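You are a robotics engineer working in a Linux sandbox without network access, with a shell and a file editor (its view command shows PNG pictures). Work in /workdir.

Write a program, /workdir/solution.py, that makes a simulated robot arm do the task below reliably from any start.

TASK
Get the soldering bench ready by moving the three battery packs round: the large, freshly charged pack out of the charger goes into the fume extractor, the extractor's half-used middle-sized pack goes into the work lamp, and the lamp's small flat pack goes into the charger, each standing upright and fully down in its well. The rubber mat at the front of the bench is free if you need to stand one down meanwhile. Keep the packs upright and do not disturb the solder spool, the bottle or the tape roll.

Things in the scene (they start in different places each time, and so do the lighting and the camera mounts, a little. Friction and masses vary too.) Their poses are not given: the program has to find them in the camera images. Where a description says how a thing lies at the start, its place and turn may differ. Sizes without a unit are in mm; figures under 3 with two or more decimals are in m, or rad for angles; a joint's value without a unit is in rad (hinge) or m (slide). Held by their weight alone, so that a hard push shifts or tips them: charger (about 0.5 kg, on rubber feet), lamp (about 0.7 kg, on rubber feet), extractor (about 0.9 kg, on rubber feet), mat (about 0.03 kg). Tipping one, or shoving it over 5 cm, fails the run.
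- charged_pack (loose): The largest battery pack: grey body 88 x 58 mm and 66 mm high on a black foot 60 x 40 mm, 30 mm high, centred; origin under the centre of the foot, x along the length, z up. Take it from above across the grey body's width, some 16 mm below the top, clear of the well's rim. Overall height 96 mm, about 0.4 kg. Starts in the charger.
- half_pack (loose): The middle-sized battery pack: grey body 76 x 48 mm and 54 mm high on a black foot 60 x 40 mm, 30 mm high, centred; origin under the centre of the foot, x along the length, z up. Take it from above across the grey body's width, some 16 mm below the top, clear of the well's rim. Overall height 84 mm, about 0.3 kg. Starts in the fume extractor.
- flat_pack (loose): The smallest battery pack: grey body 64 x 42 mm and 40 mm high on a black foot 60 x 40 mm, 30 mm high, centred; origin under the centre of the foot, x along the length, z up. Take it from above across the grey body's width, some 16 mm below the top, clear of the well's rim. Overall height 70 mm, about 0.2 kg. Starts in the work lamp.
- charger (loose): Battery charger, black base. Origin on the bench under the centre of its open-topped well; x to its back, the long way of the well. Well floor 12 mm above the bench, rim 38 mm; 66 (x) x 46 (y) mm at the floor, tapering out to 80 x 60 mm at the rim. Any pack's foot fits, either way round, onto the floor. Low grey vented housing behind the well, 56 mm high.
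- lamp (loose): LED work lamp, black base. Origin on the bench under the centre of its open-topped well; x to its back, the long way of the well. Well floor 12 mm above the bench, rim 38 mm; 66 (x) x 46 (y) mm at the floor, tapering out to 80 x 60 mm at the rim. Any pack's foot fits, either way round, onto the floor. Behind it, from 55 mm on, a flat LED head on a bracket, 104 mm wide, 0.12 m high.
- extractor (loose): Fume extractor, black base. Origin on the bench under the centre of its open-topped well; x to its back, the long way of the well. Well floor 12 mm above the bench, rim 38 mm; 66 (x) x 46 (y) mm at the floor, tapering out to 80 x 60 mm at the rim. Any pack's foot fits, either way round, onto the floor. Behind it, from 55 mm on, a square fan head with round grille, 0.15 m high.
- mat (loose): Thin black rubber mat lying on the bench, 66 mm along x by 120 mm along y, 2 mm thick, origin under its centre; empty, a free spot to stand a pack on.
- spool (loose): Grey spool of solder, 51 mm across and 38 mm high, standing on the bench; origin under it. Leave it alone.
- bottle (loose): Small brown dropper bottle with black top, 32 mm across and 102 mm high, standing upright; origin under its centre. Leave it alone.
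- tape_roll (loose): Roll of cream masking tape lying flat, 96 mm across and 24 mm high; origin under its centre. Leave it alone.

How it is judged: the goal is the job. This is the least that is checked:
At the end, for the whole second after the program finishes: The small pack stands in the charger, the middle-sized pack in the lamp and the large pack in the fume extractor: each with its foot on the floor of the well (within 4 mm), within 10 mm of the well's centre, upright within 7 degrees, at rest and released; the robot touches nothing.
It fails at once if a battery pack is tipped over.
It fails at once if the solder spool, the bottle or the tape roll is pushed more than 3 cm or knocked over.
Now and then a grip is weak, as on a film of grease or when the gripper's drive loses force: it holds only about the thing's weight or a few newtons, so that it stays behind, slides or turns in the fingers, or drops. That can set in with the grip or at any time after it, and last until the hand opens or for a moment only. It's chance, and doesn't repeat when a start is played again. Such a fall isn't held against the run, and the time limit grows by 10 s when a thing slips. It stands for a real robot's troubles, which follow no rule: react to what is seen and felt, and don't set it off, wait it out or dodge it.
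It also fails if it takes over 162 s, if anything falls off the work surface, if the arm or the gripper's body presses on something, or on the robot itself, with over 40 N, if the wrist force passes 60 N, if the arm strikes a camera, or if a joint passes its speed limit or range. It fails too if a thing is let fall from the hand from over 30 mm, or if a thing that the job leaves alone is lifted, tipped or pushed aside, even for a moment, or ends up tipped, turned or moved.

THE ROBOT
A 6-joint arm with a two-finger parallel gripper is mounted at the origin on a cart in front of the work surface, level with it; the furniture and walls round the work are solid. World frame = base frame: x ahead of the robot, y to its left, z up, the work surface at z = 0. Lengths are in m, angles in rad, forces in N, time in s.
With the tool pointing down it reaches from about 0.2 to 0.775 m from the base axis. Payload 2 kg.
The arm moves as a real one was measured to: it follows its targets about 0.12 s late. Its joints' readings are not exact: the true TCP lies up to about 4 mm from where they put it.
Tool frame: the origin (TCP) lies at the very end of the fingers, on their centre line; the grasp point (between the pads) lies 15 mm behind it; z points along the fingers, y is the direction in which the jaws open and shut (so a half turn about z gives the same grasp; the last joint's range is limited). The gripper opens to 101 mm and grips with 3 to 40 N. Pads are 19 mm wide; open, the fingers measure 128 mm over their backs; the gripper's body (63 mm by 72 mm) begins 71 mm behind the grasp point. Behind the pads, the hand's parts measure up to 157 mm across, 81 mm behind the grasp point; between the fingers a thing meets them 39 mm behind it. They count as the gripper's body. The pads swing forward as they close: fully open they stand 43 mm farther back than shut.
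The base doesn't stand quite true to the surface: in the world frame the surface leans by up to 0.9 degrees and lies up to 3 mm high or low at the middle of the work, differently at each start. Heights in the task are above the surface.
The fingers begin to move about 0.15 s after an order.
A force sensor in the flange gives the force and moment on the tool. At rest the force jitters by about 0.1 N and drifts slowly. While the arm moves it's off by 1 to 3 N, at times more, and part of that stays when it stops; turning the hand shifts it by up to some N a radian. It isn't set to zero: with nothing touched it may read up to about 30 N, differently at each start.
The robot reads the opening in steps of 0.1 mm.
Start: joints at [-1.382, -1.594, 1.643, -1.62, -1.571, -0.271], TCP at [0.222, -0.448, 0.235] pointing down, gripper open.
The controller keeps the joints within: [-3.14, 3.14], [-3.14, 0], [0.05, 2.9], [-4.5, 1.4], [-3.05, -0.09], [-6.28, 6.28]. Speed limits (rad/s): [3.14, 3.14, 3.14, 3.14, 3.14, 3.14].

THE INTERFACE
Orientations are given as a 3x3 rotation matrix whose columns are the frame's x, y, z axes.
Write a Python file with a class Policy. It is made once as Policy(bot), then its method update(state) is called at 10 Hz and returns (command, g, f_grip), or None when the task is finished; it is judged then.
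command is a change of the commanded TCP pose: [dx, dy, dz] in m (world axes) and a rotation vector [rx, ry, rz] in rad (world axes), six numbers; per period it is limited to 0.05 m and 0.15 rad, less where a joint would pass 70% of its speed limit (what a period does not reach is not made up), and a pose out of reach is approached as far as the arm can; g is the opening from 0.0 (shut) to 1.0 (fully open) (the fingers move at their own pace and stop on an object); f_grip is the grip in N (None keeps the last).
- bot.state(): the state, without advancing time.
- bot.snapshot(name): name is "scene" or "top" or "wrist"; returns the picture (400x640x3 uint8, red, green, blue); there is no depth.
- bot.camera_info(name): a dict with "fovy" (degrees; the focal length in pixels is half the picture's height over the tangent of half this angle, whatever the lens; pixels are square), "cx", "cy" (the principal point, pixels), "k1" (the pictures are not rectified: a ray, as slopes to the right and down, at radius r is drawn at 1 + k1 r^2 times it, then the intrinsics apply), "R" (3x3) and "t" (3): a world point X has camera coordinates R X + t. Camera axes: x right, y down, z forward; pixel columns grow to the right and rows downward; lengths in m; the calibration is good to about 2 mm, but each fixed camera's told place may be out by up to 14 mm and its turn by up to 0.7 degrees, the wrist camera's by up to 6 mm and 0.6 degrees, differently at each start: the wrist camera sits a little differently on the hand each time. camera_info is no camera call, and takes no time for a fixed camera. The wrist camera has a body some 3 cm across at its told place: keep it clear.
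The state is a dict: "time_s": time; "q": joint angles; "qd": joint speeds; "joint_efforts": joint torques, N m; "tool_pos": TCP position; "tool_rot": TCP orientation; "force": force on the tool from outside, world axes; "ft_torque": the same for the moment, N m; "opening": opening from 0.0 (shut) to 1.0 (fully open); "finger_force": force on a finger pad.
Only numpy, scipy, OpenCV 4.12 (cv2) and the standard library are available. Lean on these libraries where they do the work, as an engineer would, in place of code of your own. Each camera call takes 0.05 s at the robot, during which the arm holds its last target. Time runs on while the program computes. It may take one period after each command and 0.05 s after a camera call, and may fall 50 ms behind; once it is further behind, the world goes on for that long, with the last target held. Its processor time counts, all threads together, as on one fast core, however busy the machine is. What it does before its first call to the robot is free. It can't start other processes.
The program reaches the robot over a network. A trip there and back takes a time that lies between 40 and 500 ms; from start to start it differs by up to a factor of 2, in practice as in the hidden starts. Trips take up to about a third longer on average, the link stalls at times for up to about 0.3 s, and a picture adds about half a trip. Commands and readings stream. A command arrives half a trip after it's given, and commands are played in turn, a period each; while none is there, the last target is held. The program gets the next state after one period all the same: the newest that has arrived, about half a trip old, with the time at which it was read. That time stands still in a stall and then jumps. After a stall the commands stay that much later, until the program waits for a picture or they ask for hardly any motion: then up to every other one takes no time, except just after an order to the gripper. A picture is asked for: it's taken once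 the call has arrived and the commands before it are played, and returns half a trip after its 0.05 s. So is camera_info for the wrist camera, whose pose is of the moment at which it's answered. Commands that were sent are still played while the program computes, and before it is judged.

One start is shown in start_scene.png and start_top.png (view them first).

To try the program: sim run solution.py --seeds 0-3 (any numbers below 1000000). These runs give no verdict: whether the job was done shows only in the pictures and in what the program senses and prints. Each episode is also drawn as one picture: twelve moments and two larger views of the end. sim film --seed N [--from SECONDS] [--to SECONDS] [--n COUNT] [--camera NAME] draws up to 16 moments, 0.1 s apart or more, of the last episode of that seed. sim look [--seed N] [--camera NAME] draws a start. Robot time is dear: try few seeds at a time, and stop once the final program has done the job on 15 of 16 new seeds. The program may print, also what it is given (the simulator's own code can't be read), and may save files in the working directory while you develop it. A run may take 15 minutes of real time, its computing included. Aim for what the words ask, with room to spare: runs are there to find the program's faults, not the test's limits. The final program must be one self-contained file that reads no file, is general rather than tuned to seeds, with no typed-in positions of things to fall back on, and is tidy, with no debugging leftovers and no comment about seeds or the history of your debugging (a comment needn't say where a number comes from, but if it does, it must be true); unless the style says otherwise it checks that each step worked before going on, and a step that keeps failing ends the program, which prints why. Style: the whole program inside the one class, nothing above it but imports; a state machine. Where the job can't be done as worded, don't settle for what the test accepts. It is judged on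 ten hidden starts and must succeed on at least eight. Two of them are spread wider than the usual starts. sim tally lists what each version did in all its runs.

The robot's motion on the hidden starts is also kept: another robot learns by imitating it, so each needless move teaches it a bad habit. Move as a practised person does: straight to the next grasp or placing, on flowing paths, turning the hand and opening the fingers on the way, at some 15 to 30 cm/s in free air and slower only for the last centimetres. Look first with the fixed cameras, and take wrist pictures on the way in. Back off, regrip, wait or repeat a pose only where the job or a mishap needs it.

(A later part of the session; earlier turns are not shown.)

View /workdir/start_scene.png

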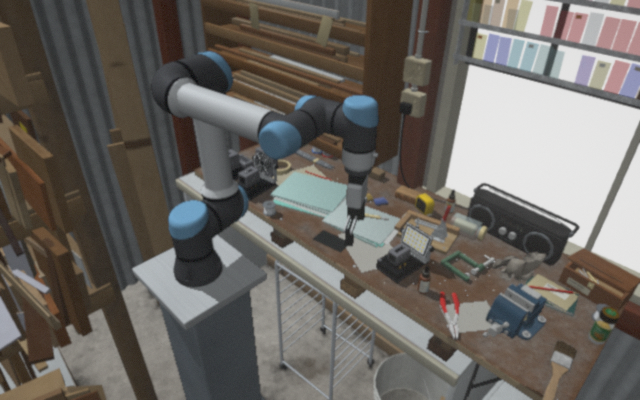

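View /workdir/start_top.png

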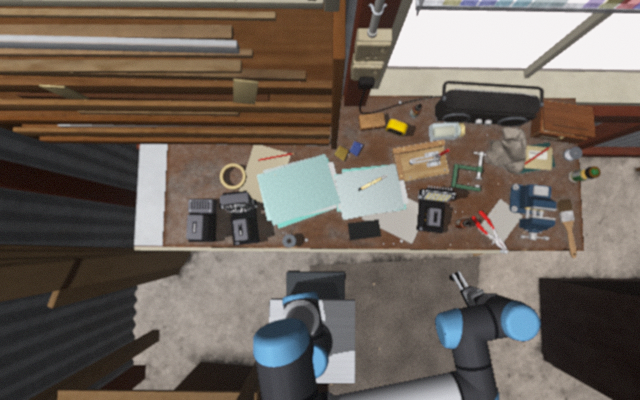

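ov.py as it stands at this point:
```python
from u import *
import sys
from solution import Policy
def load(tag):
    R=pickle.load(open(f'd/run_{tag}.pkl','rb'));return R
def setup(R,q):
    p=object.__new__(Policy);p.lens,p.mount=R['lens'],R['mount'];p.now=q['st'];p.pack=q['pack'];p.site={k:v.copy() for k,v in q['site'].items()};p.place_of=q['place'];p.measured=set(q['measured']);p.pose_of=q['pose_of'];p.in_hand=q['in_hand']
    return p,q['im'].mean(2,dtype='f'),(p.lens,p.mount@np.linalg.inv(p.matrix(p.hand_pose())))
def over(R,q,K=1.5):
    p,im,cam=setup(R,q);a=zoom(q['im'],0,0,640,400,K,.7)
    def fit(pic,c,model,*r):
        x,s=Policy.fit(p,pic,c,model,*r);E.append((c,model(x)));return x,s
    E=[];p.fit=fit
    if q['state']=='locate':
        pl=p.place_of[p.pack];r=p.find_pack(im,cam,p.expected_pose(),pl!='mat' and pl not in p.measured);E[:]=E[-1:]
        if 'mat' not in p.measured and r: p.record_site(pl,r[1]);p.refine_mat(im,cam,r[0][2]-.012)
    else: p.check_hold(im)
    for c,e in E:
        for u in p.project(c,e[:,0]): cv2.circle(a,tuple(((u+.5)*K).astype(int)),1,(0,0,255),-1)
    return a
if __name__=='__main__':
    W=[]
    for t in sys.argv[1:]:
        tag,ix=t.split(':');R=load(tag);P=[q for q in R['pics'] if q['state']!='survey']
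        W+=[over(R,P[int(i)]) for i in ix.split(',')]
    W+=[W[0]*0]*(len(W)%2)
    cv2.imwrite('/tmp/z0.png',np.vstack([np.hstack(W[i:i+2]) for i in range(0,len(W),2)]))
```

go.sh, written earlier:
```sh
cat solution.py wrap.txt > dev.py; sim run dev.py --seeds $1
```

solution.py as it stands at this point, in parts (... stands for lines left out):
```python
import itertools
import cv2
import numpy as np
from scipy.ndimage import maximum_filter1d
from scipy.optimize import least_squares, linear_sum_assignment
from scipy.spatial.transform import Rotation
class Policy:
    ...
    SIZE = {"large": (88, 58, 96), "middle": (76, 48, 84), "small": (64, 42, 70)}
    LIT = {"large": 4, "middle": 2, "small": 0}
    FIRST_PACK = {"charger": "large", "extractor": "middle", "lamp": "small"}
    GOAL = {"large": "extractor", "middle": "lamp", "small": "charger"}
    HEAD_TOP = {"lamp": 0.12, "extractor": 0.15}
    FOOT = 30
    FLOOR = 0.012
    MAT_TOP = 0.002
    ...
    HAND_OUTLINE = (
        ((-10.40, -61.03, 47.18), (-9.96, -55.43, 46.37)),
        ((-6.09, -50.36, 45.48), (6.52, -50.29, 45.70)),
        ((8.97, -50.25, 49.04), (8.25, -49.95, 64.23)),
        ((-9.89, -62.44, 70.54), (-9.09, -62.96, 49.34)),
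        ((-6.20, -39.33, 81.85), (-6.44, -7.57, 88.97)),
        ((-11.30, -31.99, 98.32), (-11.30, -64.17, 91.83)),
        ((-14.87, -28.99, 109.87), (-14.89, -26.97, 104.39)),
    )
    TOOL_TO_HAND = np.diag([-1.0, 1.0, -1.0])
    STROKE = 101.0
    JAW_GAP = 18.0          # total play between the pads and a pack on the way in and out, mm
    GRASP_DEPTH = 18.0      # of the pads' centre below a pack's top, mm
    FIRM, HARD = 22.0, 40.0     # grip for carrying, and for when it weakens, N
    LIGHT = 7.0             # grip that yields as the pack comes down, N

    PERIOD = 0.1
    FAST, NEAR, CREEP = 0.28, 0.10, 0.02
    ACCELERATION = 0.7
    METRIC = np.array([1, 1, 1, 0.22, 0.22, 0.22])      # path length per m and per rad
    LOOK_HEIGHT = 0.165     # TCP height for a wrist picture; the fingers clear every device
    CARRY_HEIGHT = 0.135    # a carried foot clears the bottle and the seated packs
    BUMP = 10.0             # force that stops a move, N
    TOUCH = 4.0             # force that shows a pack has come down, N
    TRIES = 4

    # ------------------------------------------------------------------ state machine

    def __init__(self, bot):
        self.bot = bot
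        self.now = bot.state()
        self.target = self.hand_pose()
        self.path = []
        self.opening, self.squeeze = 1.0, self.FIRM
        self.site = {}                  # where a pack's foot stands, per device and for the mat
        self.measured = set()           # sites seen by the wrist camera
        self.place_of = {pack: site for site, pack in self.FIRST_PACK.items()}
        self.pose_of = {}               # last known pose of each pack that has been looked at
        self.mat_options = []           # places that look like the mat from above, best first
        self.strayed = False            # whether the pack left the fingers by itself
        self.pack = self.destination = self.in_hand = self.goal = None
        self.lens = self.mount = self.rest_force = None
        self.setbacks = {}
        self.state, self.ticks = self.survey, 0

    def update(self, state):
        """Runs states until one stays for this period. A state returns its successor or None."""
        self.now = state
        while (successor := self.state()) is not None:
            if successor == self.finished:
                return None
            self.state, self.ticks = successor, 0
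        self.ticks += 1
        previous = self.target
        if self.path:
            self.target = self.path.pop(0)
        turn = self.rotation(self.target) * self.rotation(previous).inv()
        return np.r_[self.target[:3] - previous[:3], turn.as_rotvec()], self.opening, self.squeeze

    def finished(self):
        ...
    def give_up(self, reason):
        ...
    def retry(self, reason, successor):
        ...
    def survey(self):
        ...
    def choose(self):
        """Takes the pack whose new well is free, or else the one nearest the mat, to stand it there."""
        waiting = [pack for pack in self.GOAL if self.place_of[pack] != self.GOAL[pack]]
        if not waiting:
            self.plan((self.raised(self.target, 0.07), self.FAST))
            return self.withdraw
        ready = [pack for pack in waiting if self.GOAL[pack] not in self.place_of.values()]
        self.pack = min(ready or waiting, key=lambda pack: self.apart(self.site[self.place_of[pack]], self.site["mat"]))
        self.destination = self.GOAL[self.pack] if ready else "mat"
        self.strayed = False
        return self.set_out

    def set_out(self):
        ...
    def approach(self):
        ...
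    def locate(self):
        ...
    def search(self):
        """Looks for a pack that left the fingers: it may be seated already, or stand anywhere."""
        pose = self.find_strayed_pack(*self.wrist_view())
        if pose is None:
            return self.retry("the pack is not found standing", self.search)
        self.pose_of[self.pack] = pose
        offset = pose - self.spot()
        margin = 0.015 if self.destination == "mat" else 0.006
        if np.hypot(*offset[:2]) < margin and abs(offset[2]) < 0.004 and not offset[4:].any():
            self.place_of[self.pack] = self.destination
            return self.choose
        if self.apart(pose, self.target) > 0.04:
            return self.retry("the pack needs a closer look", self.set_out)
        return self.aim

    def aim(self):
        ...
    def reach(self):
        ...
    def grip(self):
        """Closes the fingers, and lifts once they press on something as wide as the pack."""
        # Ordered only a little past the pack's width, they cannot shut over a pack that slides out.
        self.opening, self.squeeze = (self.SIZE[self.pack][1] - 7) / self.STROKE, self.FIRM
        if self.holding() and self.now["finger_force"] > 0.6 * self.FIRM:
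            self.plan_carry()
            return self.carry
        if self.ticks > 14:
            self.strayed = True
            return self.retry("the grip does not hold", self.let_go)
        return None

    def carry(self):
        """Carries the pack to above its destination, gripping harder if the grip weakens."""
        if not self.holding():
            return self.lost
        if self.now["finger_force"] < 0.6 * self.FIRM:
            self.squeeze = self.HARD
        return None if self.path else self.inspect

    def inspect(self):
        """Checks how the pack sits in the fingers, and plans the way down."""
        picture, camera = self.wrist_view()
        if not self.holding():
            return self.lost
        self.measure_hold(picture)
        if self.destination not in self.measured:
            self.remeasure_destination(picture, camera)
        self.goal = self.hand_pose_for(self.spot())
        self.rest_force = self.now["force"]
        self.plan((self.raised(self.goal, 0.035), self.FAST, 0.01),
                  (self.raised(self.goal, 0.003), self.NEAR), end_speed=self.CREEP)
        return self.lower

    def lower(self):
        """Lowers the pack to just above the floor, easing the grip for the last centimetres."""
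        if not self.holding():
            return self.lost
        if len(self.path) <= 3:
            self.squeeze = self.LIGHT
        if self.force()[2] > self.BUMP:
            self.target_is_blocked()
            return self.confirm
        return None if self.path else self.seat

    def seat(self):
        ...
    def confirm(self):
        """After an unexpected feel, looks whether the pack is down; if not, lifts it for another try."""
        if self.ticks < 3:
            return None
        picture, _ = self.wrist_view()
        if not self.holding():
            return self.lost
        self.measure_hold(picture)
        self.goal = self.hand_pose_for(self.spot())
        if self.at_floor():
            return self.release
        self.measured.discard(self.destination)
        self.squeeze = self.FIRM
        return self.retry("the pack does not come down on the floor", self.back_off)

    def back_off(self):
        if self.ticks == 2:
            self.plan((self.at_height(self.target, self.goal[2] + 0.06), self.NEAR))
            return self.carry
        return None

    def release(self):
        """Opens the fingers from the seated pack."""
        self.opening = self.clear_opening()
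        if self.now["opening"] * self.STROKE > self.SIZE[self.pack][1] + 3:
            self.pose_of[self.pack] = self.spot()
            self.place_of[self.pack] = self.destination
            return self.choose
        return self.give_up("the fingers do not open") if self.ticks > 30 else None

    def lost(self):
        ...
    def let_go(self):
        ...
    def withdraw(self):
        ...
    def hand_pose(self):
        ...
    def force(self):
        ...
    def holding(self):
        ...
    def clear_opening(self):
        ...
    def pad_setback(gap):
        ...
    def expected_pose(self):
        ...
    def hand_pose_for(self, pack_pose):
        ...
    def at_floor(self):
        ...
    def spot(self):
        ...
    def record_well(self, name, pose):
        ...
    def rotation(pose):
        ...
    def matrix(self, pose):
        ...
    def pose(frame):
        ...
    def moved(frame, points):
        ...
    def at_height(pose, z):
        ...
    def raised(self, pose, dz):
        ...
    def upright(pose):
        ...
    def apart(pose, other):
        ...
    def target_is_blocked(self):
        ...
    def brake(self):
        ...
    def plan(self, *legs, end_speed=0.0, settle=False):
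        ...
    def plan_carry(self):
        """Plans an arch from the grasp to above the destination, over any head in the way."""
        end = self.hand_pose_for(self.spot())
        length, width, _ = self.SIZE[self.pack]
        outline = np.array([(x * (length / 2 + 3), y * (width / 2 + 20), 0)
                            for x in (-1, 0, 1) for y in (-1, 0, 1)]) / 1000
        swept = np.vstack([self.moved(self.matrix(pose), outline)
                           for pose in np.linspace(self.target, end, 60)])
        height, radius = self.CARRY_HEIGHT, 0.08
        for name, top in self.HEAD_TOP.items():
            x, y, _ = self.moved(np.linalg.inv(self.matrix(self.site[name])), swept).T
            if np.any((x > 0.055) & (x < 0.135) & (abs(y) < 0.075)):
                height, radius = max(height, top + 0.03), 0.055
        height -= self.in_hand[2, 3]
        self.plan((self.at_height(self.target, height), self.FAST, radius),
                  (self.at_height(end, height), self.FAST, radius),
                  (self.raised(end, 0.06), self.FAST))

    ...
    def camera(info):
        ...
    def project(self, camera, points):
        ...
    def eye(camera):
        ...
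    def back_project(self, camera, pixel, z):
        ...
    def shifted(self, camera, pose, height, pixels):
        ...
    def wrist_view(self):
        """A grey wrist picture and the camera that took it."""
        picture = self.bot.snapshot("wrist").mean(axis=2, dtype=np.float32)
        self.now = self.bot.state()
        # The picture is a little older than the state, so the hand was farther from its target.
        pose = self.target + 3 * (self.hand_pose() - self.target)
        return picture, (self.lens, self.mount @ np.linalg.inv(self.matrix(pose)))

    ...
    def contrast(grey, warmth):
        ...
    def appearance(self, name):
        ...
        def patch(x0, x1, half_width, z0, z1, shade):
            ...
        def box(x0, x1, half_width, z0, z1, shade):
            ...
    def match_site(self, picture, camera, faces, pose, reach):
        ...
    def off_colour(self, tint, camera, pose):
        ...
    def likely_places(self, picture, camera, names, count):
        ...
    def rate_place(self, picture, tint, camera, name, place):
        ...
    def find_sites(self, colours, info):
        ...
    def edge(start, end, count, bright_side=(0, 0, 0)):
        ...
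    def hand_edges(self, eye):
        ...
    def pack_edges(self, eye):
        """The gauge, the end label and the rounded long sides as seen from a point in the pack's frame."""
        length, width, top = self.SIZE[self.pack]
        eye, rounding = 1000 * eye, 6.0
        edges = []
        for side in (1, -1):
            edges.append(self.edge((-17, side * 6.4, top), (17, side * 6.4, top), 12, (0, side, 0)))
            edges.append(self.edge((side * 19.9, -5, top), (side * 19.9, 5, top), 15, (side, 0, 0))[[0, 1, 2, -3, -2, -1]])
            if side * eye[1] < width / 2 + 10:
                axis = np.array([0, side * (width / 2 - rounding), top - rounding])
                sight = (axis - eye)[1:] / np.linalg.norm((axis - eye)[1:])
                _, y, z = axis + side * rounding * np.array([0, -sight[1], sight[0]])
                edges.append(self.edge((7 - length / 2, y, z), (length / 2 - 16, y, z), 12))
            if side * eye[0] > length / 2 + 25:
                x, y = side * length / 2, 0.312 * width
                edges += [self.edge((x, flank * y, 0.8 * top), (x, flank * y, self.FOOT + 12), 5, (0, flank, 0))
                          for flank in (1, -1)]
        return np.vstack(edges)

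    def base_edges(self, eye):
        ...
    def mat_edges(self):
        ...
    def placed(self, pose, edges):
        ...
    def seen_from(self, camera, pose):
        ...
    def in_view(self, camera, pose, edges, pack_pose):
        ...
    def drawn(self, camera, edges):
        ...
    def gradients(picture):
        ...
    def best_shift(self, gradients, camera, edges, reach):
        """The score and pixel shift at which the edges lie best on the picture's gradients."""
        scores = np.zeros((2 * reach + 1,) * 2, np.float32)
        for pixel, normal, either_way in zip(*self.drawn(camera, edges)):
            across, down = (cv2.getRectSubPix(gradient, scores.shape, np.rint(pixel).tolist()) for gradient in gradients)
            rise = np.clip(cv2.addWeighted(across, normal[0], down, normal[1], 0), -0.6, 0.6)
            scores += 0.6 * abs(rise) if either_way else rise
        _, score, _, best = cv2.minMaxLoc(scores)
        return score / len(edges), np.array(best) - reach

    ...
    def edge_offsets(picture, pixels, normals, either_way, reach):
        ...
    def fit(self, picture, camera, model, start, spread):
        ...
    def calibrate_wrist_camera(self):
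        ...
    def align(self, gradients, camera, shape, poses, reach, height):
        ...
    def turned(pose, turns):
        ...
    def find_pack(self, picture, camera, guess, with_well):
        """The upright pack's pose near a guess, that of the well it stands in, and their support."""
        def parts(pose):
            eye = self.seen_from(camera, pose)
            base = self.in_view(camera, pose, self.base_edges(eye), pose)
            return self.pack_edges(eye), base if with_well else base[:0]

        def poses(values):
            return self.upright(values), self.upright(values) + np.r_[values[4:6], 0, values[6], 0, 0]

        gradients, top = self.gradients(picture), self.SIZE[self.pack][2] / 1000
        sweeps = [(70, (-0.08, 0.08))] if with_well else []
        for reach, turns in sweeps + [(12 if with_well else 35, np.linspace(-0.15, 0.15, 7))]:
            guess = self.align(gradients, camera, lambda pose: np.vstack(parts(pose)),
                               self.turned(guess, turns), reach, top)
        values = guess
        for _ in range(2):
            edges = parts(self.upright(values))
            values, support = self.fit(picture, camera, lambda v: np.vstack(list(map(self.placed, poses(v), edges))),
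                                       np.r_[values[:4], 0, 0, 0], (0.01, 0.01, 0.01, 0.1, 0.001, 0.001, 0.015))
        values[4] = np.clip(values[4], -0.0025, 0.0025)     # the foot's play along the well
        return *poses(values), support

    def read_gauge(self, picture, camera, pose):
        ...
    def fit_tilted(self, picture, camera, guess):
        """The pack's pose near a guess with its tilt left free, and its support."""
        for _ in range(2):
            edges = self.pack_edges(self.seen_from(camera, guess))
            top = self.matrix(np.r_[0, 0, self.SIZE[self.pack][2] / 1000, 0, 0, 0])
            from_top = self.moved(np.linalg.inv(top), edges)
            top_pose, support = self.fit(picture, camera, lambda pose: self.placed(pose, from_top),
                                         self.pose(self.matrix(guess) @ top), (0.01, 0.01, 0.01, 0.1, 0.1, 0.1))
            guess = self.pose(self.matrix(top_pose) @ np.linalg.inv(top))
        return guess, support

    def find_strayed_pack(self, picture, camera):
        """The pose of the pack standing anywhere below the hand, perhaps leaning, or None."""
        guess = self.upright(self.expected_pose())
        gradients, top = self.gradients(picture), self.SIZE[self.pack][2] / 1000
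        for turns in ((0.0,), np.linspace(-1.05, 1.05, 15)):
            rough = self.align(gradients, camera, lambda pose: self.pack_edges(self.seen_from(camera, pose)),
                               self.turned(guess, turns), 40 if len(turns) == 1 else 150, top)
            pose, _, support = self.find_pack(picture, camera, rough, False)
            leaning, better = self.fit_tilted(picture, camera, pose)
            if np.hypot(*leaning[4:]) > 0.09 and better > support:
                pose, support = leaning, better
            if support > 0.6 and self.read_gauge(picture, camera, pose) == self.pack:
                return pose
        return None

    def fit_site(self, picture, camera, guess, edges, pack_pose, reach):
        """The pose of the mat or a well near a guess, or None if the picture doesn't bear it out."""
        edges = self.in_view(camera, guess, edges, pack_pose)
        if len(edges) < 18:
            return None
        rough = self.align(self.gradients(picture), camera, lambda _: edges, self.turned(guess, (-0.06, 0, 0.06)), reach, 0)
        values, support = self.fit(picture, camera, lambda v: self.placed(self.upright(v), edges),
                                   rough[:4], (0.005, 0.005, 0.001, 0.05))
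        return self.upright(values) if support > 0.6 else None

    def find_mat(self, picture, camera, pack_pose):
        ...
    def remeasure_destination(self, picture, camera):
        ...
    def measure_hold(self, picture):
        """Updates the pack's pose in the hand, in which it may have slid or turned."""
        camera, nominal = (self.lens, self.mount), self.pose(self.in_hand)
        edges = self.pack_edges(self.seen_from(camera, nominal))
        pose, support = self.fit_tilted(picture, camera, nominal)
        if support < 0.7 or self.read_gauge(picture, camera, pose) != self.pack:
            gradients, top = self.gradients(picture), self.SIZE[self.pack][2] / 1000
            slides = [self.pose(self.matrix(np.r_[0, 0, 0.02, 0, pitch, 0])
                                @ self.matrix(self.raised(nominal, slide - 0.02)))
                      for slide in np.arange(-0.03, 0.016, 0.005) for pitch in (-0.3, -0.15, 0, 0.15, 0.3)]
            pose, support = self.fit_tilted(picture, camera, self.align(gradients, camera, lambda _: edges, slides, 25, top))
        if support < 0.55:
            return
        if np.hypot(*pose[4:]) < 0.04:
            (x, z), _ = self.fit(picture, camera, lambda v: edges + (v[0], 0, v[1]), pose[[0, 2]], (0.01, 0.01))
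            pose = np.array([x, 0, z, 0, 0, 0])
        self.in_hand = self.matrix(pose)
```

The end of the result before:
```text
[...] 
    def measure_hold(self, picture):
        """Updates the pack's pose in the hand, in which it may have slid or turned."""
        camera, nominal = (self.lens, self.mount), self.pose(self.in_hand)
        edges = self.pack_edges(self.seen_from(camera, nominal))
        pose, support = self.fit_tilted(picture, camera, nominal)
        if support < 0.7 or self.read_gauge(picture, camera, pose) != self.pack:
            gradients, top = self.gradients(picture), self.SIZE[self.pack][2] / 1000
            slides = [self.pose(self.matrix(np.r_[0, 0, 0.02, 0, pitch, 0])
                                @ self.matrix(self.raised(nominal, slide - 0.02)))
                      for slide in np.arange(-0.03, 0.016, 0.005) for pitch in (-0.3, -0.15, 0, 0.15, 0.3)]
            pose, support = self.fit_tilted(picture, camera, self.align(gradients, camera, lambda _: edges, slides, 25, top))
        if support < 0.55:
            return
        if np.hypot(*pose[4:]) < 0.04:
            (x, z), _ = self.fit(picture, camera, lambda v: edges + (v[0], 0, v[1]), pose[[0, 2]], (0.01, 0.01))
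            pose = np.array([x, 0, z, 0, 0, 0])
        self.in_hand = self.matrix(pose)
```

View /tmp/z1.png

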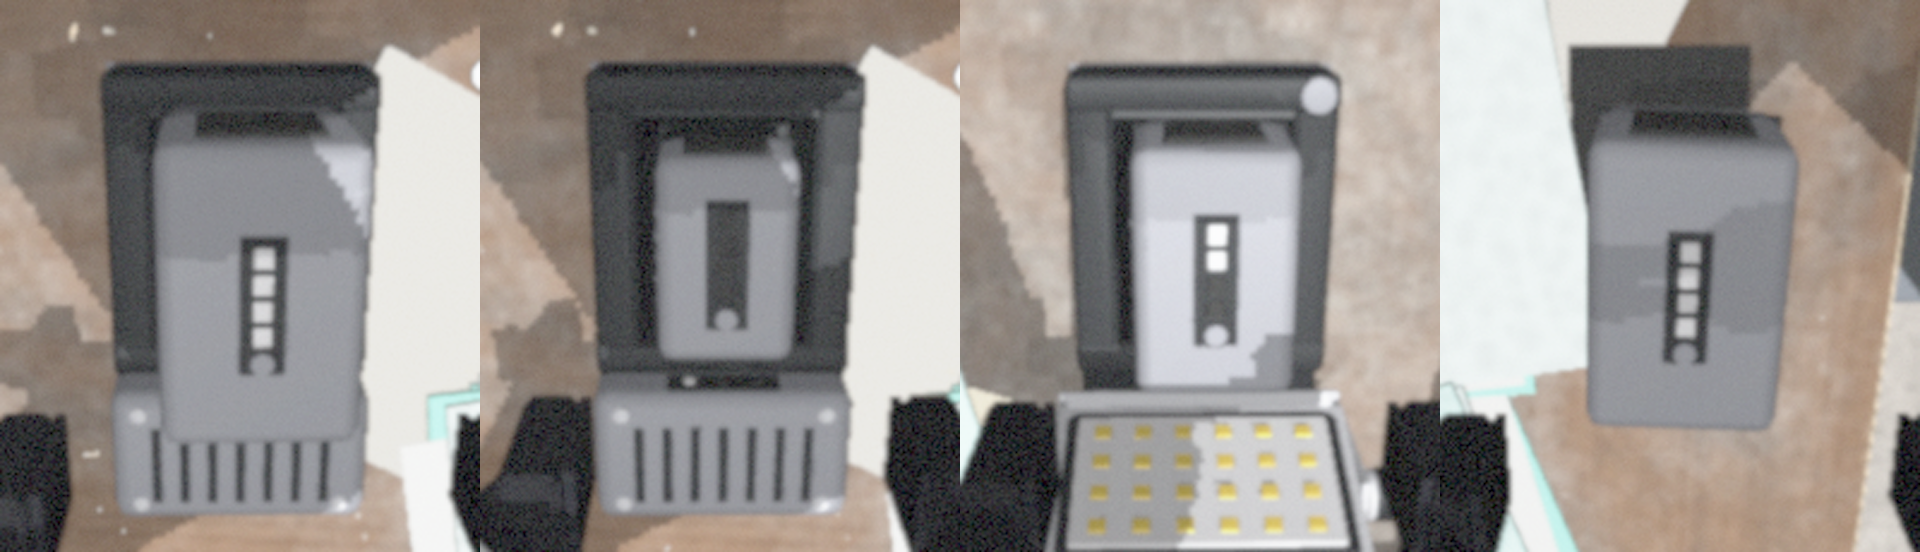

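```bash
cd /workdir; python3 -c "
from ov import *
import glob
for f in glob.glob('d/run_*.pkl'):
  L=pickle.load(open(f,'rb'))['log'];a=[0];b=[0];c=[99];d=[99]
  for l in L:
    s=l['st']
    if l['state'] in('lower','seat') and s['tool_pos'][2]-l['goal'][2]>.006 and l['st']['finger_force']>3: a.append((s['force']-l['rest'])[2])
    if l['state']=='reach': b.append(np.linalg.norm(s['force']-l['rest']))
    if l['state']=='carry': c.append(s['finger_force'])
    if l['state']=='seat': d.append(s['finger_force'])
  t=np.diff([l['st']['time_s'] for l in L])
  print(f,np.sort(a)[-3:].round(1),round(max(b),1),np.sort(c)[:2].round(1),round(min(d),1),'stalls',(t<.02).sum())
"; sed -n 300,420p solution.py
```

```text
d/run_61439.pkl [0.8 1.6 1.7] 2.1 [21.4 21.4] 7.6 stalls 3
d/run_3381.pkl [1.7 1.8 1.9] 2.1 [20.6 20.8] 7.4 stalls 3
d/run_97209.pkl [1.7 1.9 2. ] 2.4 [20.9 20.9] 7.8 stalls 1
d/run_99139.pkl [1.2 1.3 1.5] 2.6 [6.3 6.7] 7.5 stalls 3
d/run_33350.pkl [1.5 1.8 1.9] 2.9 [19.4 19.4] 7.7 stalls 0
d/run_12961.pkl [0.5 0.7 2.2] 2.4 [18.8 18.9] 6.5 stalls 5
d/run_94202.pkl [1.8 2.  2.1] 2.3 [20.8 20.9] 7.9 stalls 1
d/run_80216.pkl [1.7 2.2 2.4] 2.5 [20.3 20.6] 7.6 stalls 0
d/run_71318.pkl [2.2 2.4 2.9] 2.3 [20.3 20.3] 7.5 stalls 2
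d/run_79664.pkl [2.3 2.6 3.2] 2.4 [18.6 19. ] 7.5 stalls 2
d/run_1489.pkl [0.9 1.  1.8] 2.2 [19.9 20. ] 7.7 stalls 0
d/run_44761.pkl [2.4 2.4 2.6] 2.4 [19.6 19.7] 7.3 stalls 6
d/run_66170.pkl [1.6 1.8 2.2] 3.0 [20.4 20.6] 9.6 stalls 1
d/run_49437.pkl [0.9 1.  1.3] 2.5 [12.9 13.6] 24.0 stalls 1
                self.pose_of[self.pack] = known.copy()
                break
        self.strayed = True
        self.brake()
        return self.retry("the pack slipped out of the fingers", self.let_go)

    def let_go(self):
        """Opens the fingers before the hand moves on to look for the pack."""
        self.opening = self.clear_opening()
        if self.ticks > 30:
            return self.give_up("the fingers do not open")
        return self.set_out if not self.path and self.now["opening"] > self.opening - 0.08 else None

    def withdraw(self):
        """Lifts the hand clear of the last pack."""
        if self.path:
            return None
        print("Done: all three packs are seated in their new wells.")
        return self.finished

    # ------------------------------------------------------------------ what is known and felt

    def hand_pose(self):
        turn = Rotation.from_matrix(self.now["tool_rot"] @ self.TOOL_TO_HAND)
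        return np.r_[self.now["tool_pos"], turn.as_euler("ZYX")]

    def force(self):
        return self.now["force"] - self.rest_force

    def holding(self):
        gap = self.now["opening"] * self.STROKE - self.SIZE[self.pack][1]
        return -4 < gap < 6 and self.now["finger_force"] > 0.2

    def clear_opening(self):
        return (self.SIZE[self.pack][1] + self.JAW_GAP) / self.STROKE

    @staticmethod
    def pad_setback(gap):
        """How far behind their shut position the pads stand, swinging on 55 mm links."""
        return 54.9 - np.sqrt(55 ** 2 - (gap / 2 + 3.2) ** 2)

    def expected_pose(self):
        if self.pack in self.pose_of:
            return self.pose_of[self.pack]
        return self.site[self.place_of[self.pack]]

    def hand_pose_for(self, pack_pose):
        """The hand pose at which the held pack has this pose."""
        return self.pose(self.matrix(pack_pose) @ np.linalg.inv(self.in_hand))

    def at_floor(self):
        """Whether the foot is at the destination's floor, rather than caught on a well's wall."""
        error = self.hand_pose() - self.goal
        return -0.011 < error[2] < (0.008 if self.destination == "mat" else 0.004) and np.hypot(*error[4:]) < 0.08

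    def spot(self):
        """Where the pack is to stand. On the mat that is lengthwise and forward, clear of what lies behind."""
        site = self.site[self.destination]
        if self.destination != "mat":
            return site.copy()
        return self.pose(self.matrix(site) @ self.matrix(np.array([-0.007, 0, 0, np.pi / 2, 0, 0])))

    def record_well(self, name, pose):
        """Stores a measured well, and corrects the places seen only from above by the same shift."""
        shift = pose[:3] - self.site[name][:3]
        self.site[name] = pose
        self.measured.add(name)
        for other in self.FIRST_PACK.keys() - self.measured:
            self.site[other][:3] += shift
        if len(self.measured) == 1:
            for option in self.mat_options:
                option[:3] += shift

    # ------------------------------------------------------------------ poses and paths

    @staticmethod
    def rotation(pose):
        return Rotation.from_euler("ZYX", pose[3:])

    def matrix(self, pose):
        frame = np.eye(4)
        frame[:3, :3], frame[:3, 3] = self.rotation(pose).as_matrix(), pose[:3]
        return frame

    @staticmethod
    def pose(frame):
        return np.r_[frame[:3, 3], Rotation.from_matrix(frame[:3, :3]).as_euler("ZYX")]

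    @staticmethod
    def moved(frame, points):
        return points @ frame[:3, :3].T + frame[:3, 3]

    @staticmethod
    def at_height(pose, z):
        return np.r_[pose[:2], z, pose[3:]]

    def raised(self, pose, dz):
        return self.at_height(pose, pose[2] + dz)

    @staticmethod
    def upright(pose):
        return np.r_[pose[:4], 0.0, 0.0]

    @staticmethod
    def apart(pose, other):
        return np.linalg.norm(pose[:2] - other[:2])

    def target_is_blocked(self):
        """Draws the target back to where the hand has met something."""
        self.path = [self.at_height(self.target, max(self.target[2], self.now["tool_pos"][2] + 0.0005))]

    def brake(self):
        """Comes to a stop within the next step of the path, and no lower than the hand is now."""
        self.path = [self.target + share * (ahead - self.target) for ahead in self.path[:1] for share in (0.6, 0.85)]
        if self.target[2] < self.now["tool_pos"][2]:
            self.target_is_blocked()

    def plan(self, *legs, end_speed=0.0, settle=False):
        """Makes the path, one target a period, along legs (pose, speed[, corner radius])."""
        points, limits = [self.target], [self.FAST]
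        for (corner, speed, *radius), following in zip(legs, legs[1:] + (None,)):
```

```bash
cd /workdir; python3 - <<'E'
s=open('solution.py').read()
def rep(a,b):
    global s
    assert a in s,a
    s=s.replace(a,b)
def between(a,b,new):
    global s
    i=s.index(a);j=s.index(b,i);s=s[:i]+new+s[j:]
between("    STROKE = 101.0","    # ------------------------------------------------------------------ state machine",'''    STROKE = 101.0              # the jaws' full opening, mm
    JAW_GAP = 18.0              # total play between the pads and a pack on the way in and out, mm
    GRASP_DEPTH = 18.0          # of the pads' centre below a pack's top, mm
    FIRM, HARD = 22.0, 40.0     # grip for carrying, and for when it weakens, N
    LIGHT = 7.0                 # grip that yields as the pack comes down, N

    PERIOD = 0.1
    FAST, NEAR, CREEP = 0.28, 0.10, 0.02                # speeds, m/s
    ACCELERATION = 0.7
    METRIC = np.array([1, 1, 1, 0.22, 0.22, 0.22])      # path length per m and per rad
    LOOK_HEIGHT = 0.165         # TCP height for a wrist picture; the fingers clear every device
    CARRY_HEIGHT = 0.135        # a carried foot clears the bottle and the seated packs
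    HOVER = 0.06                # a held pack is checked this far above its place
    BUMP = 10.0                 # force that stops a move, N
    TOUCH = 5.0                 # force that shows a pack has come down, N
    TRIES = 4

''')
rep('''        self.now = bot.state()
''','''        self.now, self.pressed_at = bot.state(), 0.0
''')
rep("        self.now = state\n        while","        self.read(state)\n        while")
rep("        self.now = self.bot.state()\n","        self.read(self.bot.state())\n")
rep('''    def hand_pose(self):''','''    def read(self, state):
        self.now = state
        if state["finger_force"] > 0.2:
            self.pressed_at = state["time_s"]

    def hand_pose(self):''')
between("    def holding(self):","    def clear_opening",'''    def jaw_excess(self):
        """How much wider than the pack the jaws stand, mm."""
        return self.now["opening"] * self.STROKE - self.SIZE[self.pack][1]

    def holding(self):
        return self.jaw_excess() > -4 and self.now["time_s"] - self.pressed_at < 0.15

''')
rep('''        if self.holding() and self.now["finger_force"] > 0.6 * self.FIRM:''','''        if abs(self.jaw_excess()) < 4 and self.gripping_firmly():''')
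rep('''        if self.now["finger_force"] < 0.6 * self.FIRM:''','''        if not self.gripping_firmly():''')
rep("    def clear_opening(self):",'''    def gripping_firmly(self):
        return self.now["finger_force"] > 0.6 * self.FIRM

    def clear_opening(self):''')
rep('''self.now["opening"] * self.STROKE > self.SIZE[self.pack][1] + 3:''','''self.jaw_excess() > 3:''')
rep('''self.now["opening"] > self.opening - 0.08 else None''','''self.jaw_excess() > self.JAW_GAP / 2 else None''')
rep('''        if len(self.path) <= 3:''','''        if self.ticks <= 1:
            self.rest_force = self.now["force"]
        if len(self.path) <= 2:''')
rep('''        self.goal = self.hand_pose_for(self.spot())
        self.rest_force = self.now["force"]
''','''        self.goal = self.hand_pose_for(self.spot())
''')
between("    def back_off(self):","    def release(self):",'''    def back_off(self):
        """Firms the grip and lifts the pack back to where it and its destination can be seen."""
        self.squeeze = self.FIRM
        if self.ticks < 6 and not self.gripping_firmly():
            return None
        self.plan((self.at_height(self.target, self.goal[2] + self.HOVER), self.NEAR), settle=True)
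        return self.carry

''')
rep("        self.measured.discard(self.destination)\n        self.squeeze = self.FIRM\n","        self.measured.discard(self.destination)\n")
rep("(self.raised(end, 0.06), self.FAST))","(self.raised(end, self.HOVER), self.FAST))")
rep('''        offset = pose - self.spot()
        margin = 0.015 if self.destination == "mat" else 0.006
        if np.hypot(*offset[:2]) < margin and abs(offset[2]) < 0.004 and not offset[4:].any():
''','''        offset = abs(pose - self.spot())
        play = 0.01 if self.destination == "mat" else 0.003
        if offset[:2].max() < play and offset[2] < 0.005 and not offset[4:].any():
''')
rep("> 0.09 and better > support","> 0.06 and better > support")
rep("            self.site[other][:3] += shift\n","            self.site[other][:2] += shift[:2]\n")
between("    def target_is_blocked","    def brake",'''    def draw_back(self):
        """Draws the target back up to where the hand has met something."""
        lead = max(self.now["tool_pos"][2] + 0.0005 - self.target[2], 0.0)
        steps = int(lead / 0.03) + 1
        self.path = [self.raised(self.target, lead * (step + 1) / steps) for step in range(steps)]

''')
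s=s.replace("target_is_blocked","draw_back")
between("        # The picture is a little older","        return picture, (self.lens",'''        if np.linalg.norm(self.now["tool_pos"] - self.target[:3]) > 0.001 + 0.15 * np.linalg.norm(self.now["qd"][:3]):
            self.target = self.hand_pose()      # too far off for lag: the controller fell short
        # The picture is a little older than the state, so the hand was farther from its target.
        pose = self.target + 3 * (self.hand_pose() - self.target)
''')
rep('''        self.pack = min(ready or waiting, key=lambda pack: self.apart(self.site[self.place_of[pack]], self.site["mat"]))
''','''        self.pack = min(ready or waiting,
                        key=lambda pack: self.apart(self.site[self.place_of[pack]], self.site["mat"]))
''')
rep('''            edges.append(self.edge((side * 19.9, -5, top), (side * 19.9, 5, top), 15, (side, 0, 0))[[0, 1, 2, -3, -2, -1]])
''','''            edges += [self.edge((side * 19.9, flank * 3.6, top), (side * 19.9, flank * 5, top), 3, (side, 0, 0))
                      for flank in (1, -1)]
''')
rep('''            across, down = (cv2.getRectSubPix(gradient, scores.shape, np.rint(pixel).tolist()) for gradient in gradients)
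''','''            centre = np.rint(pixel).tolist()
            across, down = (cv2.getRectSubPix(gradient, scores.shape, centre) for gradient in gradients)
''')
rep('''        rough = self.align(self.gradients(picture), camera, lambda _: edges, self.turned(guess, (-0.06, 0, 0.06)), reach, 0)
''','''        turns = self.turned(guess, (-0.06, 0, 0.06))
        rough = self.align(self.gradients(picture), camera, lambda _: edges, turns, reach, 0)
''')
rep('''            pose, support = self.fit_tilted(picture, camera, self.align(gradients, camera, lambda _: edges, slides, 25, top))
''','''            rough = self.align(gradients, camera, lambda _: edges, slides, 25, top)
            pose, support = self.fit_tilted(picture, camera, rough)
''')
rep('''        for _ in range(2):
            edges = self.pack_edges(self.seen_from(camera, guess))
            top = self.matrix(np.r_[0, 0, self.SIZE[self.pack][2] / 1000, 0, 0, 0])
            from_top = self.moved(np.linalg.inv(top), edges)
''','''        top = self.matrix(np.r_[0, 0, self.SIZE[self.pack][2] / 1000, 0, 0, 0])
        for _ in range(2):
            from_top = self.moved(np.linalg.inv(top), self.pack_edges(self.seen_from(camera, guess)))
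''')
rep('''        for turns in ((0.0,), np.linspace(-1.05, 1.05, 15)):''','''        for reach, turns in ((40, (0.0,)), (150, np.linspace(-1.05, 1.05, 15))):''')
rep("40 if len(turns) == 1 else 150, top","reach, top")
rep("# whether the pack left the fingers by itself","# whether the pack has to be searched for")
open('solution.py','w').write(s)
E
awk 'length>120' solution.py; wc -l solution.py; sh go.sh 200-205 | grep -v drawn
```

```text
893 solution.py
seed 200: ran (41.07 s, 0.77 s of it while the program computed)
  peaks (forces smoothed over 0.04 s; joint_speed as a share of its limit): {'wrist_N': 17.71, 'joint_speed': 0.44}
  printed:
          pack [ 403.7 -454.1   12.3  -17.7] [ 2.5 -1.4 -2.1] 0.94
          site (array([ 393.3, -167.3,    2.2,  133.7]), array([ 2.3, -0.3, -0.1, 13.7]))
    8.9 release small->mat dz=-1.6 F=[-8.   5.5 19.2] hold [ 0.5  0.  -1.1  0.   0.   0. ]
          pack [463.4 470.    9.6 -79.2] [ 1.5 -0.5 26.7] 0.98
    20.1 release middle->lamp dz=-1.3 F=[-5.   3.3 19.3] hold [0.4 0.  0.3 0.  0.  0. ]
          pack [ 417.6  248.6    9.2 -107.7] [-0.6 -1.  20.6] 0.95
    28.5 release large->extractor dz=0.4 F=[-4.1 -2.  17.4] hold [0.  0.  1.3 0.  0.  0. ]
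          pack [ 385.  -166.4   -1.3 1708.7] [0. 0. 0.] 0.89
    38.5 release small->charger dz=-0.1 F=[-4.2 -2.6 18.3] hold [-0.9  0.   2.1  0.   0.   0. ]
    Done: all three packs are seated in their new wells.
    log 51948
seed 201: ran (41.46 s, 0.73 s of it while the program computed)
  peaks (forces smoothed over 0.04 s; joint_speed as a share of its limit): {'wrist_N': 18.17, 'joint_speed': 0.43}
  printed:
          pack [ 436.1 -429.4    4.5   42.2] [  0.1   1.7 -24.3] 0.93
          site (array([ 425.5, -141.4,   -3.9,   87.3]), array([-1.2, -0.4,  1.6, 27.3]))
    8.9 release small->mat dz=1.1 F=[-4.9 -2.  14.3] hold [-0.3  0.  -2.6  0.   0.   0. ]
          pack [413.  346.1  10.9 -37. ] [  0.8   1.5 -12.9] 0.99
    19.2 release middle->lamp dz=-0.6 F=[-4.1  0.6 17.5] hold [0.2 0.  0.3 0.  0.  0. ]
          pack [521.  489.9  12.  -40. ] [ 1.6  0.4 29.8] 0.92
    28.7 release large->extractor dz=0.5 F=[-3.1 -2.6 15.6] hold [0.2 0.  0.5 0.  0.  0. ]
          pack [ 417.7 -140.4   -5.9 1658.4] [0. 0. 0.] 0.84
    39.1 release small->charger dz=0.8 F=[ 1.2 -2.6  7.4] hold [-1.   0.   2.6  0.   0.   0. ]
    Done: all three packs are seated in their new wells.
    log 85916
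seed 202: ran (40.58 s, 0.77 s of it while the program computed)
  peaks (forces smoothed over 0.04 s; joint_speed as a share of its limit): {'wrist_N': 15.55, 'joint_speed': 0.43}
  printed:
          pack [ 439.  -410.3    7.8 -151.5] [ 2.4 -1.8 25.3] 0.86
          site (array([ 399.9, -261.2,   -2.7, -246.3]), array([ 1. , -3.1, -0.5, -6.3]))
    8.4 release large->mat dz=0.7 F=[-4.5 -2.3 17.7] hold [-0.2  0.  -0.3  0.   0.   0. ]
          pack [446.9 299.7  11.6  95.2] [-0.6 -1.7  9.2] 0.92
    18.5 release small->charger dz=-1.1 F=[-2.5  4.  17.5] hold [ 0.8  0.  -1.7  0.   0.   0. ]
          pack [494.  479.3  10.6 -52.3] [-0.5 -1.6 35.9] 0.96
    27.9 release middle->lamp dz=-1.6 F=[-3.7 -2.9 15.6] hold [ 0.7  0.  -0.7  0.   0.   0. ]
          pack [ 393.3 -258.2   -2.6 1329.3] [0. 0. 0.] 0.76
    38.2 release large->extractor dz=-0.3 F=[ 1.  -0.7  6.8] hold [-0.9  0.   0.7  0.   0.   0. ]
    Done: all three packs are seated in their new wells.
    log 68617
seed 203: ran (41.21 s, 0.7 s of it while the program computed)
  peaks (forces smoothed over 0.04 s; joint_speed as a share of its limit): {'wrist_N': 17.84, 'joint_speed': 0.42}
  printed:
          pack [ 416.5 -436.5   15.    56.6] [ 1.7  0.2 -0.9] 0.92
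          site (array([ 420.1, -133.9,    3.5, -101.3]), array([  6.6,  -2.7,  -1.5, -41.3]))
    9.5 release middle->mat dz=-1.2 F=[-6.7  2.9 19.1] hold [-0.6  0.   0.3  0.   0.   0. ]
          pack [485.1 472.5   7.8 173. ] [-0.7  0.7 20.8] 0.97
    20.8 release large->extractor dz=0.3 F=[-2.8  0.   7.9] hold [-0.1  0.   0.5  0.   0.   0. ]
          pack [410.8 253.9  10.8  50.1] [  1.7  -0.2 -26.3] 0.97
    29.4 release small->charger dz=0.4 F=[-3.1 -2.7 11.4] hold [ 0.6  0.  -0.7  0.   0.   0. ]
          pack [ 412.6 -131.4    1.  1469.4] [0. 0. 0.] 0.83
    38.9 release middle->lamp dz=-0.9 F=[-4.7 -0.6 18.5] hold [-0.7  0.   2.2  0.   0.   0. ]
    Done: all three packs are seated in their new wells.
    log 52812
seed 204: ran (41.08 s, 0.71 s of it while the program computed)
  peaks (forces smoothed over 0.04 s; joint_speed as a share of its limit): {'wrist_N': 16.94, 'joint_speed': 0.42}
  printed:
          pack [ 421.6 -483.6   10.4 -108.2] [1.2 1.8 2.2] 0.99
          site (array([ 394.9, -206.4,   -0. , -118.3]), array([ -5.6,  -2.7,  -0.4, -58.3]))
    8.5 release middle->mat dz=2.1 F=[-4.4 -2.2 15.1] hold [ 0.2  0.  -0.8  0.   0.   0. ]
          pack [478.1 500.   14.6 -91.4] [ 1.5  1.1 19.6] 0.98
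    20.0 release large->extractor dz=-0.4 F=[-2.4  2.5 13.6] hold [-0.1  0.   0.9  0.   0.   0. ]
          pack [448.5 360.9  15.1 -28.1] [ -0.3  -0.9 -15.9] 0.99
    28.5 release small->charger dz=0.4 F=[-4.8 -3.7 16.2] hold [ 0.6  0.  -0.5  0.   0.   0. ]
          pack [ 387.5 -205.3    1.1 1450. ] [0. 0. 0.] 0.89
    38.7 release middle->lamp dz=-0.1 F=[ 1.2 -1.   9.1] hold [-0.2  0.   0.2  0.   0.   0. ]
    Done: all three packs are seated in their new wells.
    log 21547
seed 205: ran (41.28 s, 0.78 s of it while the program computed)
  peaks (forces smoothed over 0.04 s; joint_speed as a share of its limit): {'wrist_N': 17.72, 'joint_speed': 0.41}
  printed:
          pack [ 419.9 -461.     9.9   74.5] [0.5 1.7 8.9] 0.97
          site (array([ 428.5, -332.1,   -4.8, -128. ]), array([  1.4,   3.7,  -4.7, -68. ]))
    8.6 release small->mat dz=4.1 F=[-7.2  4.8 17.6] hold [-0.4  0.  -0.4  0.   0.   0. ]
          pack [393.9 234.6  11.5 -11.5] [-0.6  0.7 23.5] 0.95
    18.5 release middle->lamp dz=-1.0 F=[-3.4  0.  17.7] hold [ 0.5  0.  -0.2  0.   0.   0. ]
          pack [ 422.2  391.9   11.1 -118.2] [  1.6   0.5 -20.2] 0.98
    28.1 release large->extractor dz=0.1 F=[-4.6 -4.4 16.6] hold [0.2 0.  0.5 0.  0.  0. ]
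          pack [ 421.1 -330.1   -1.7 1446.8] [0. 0. 0.] 0.96
    38.9 release small->charger dz=0.4 F=[ 1.3 -3.3  7.7] hold [-0.4  0.   1.   0.   0.   0. ]
    Done: all three packs are seated in their new wells.
    log 34070
6 run
```

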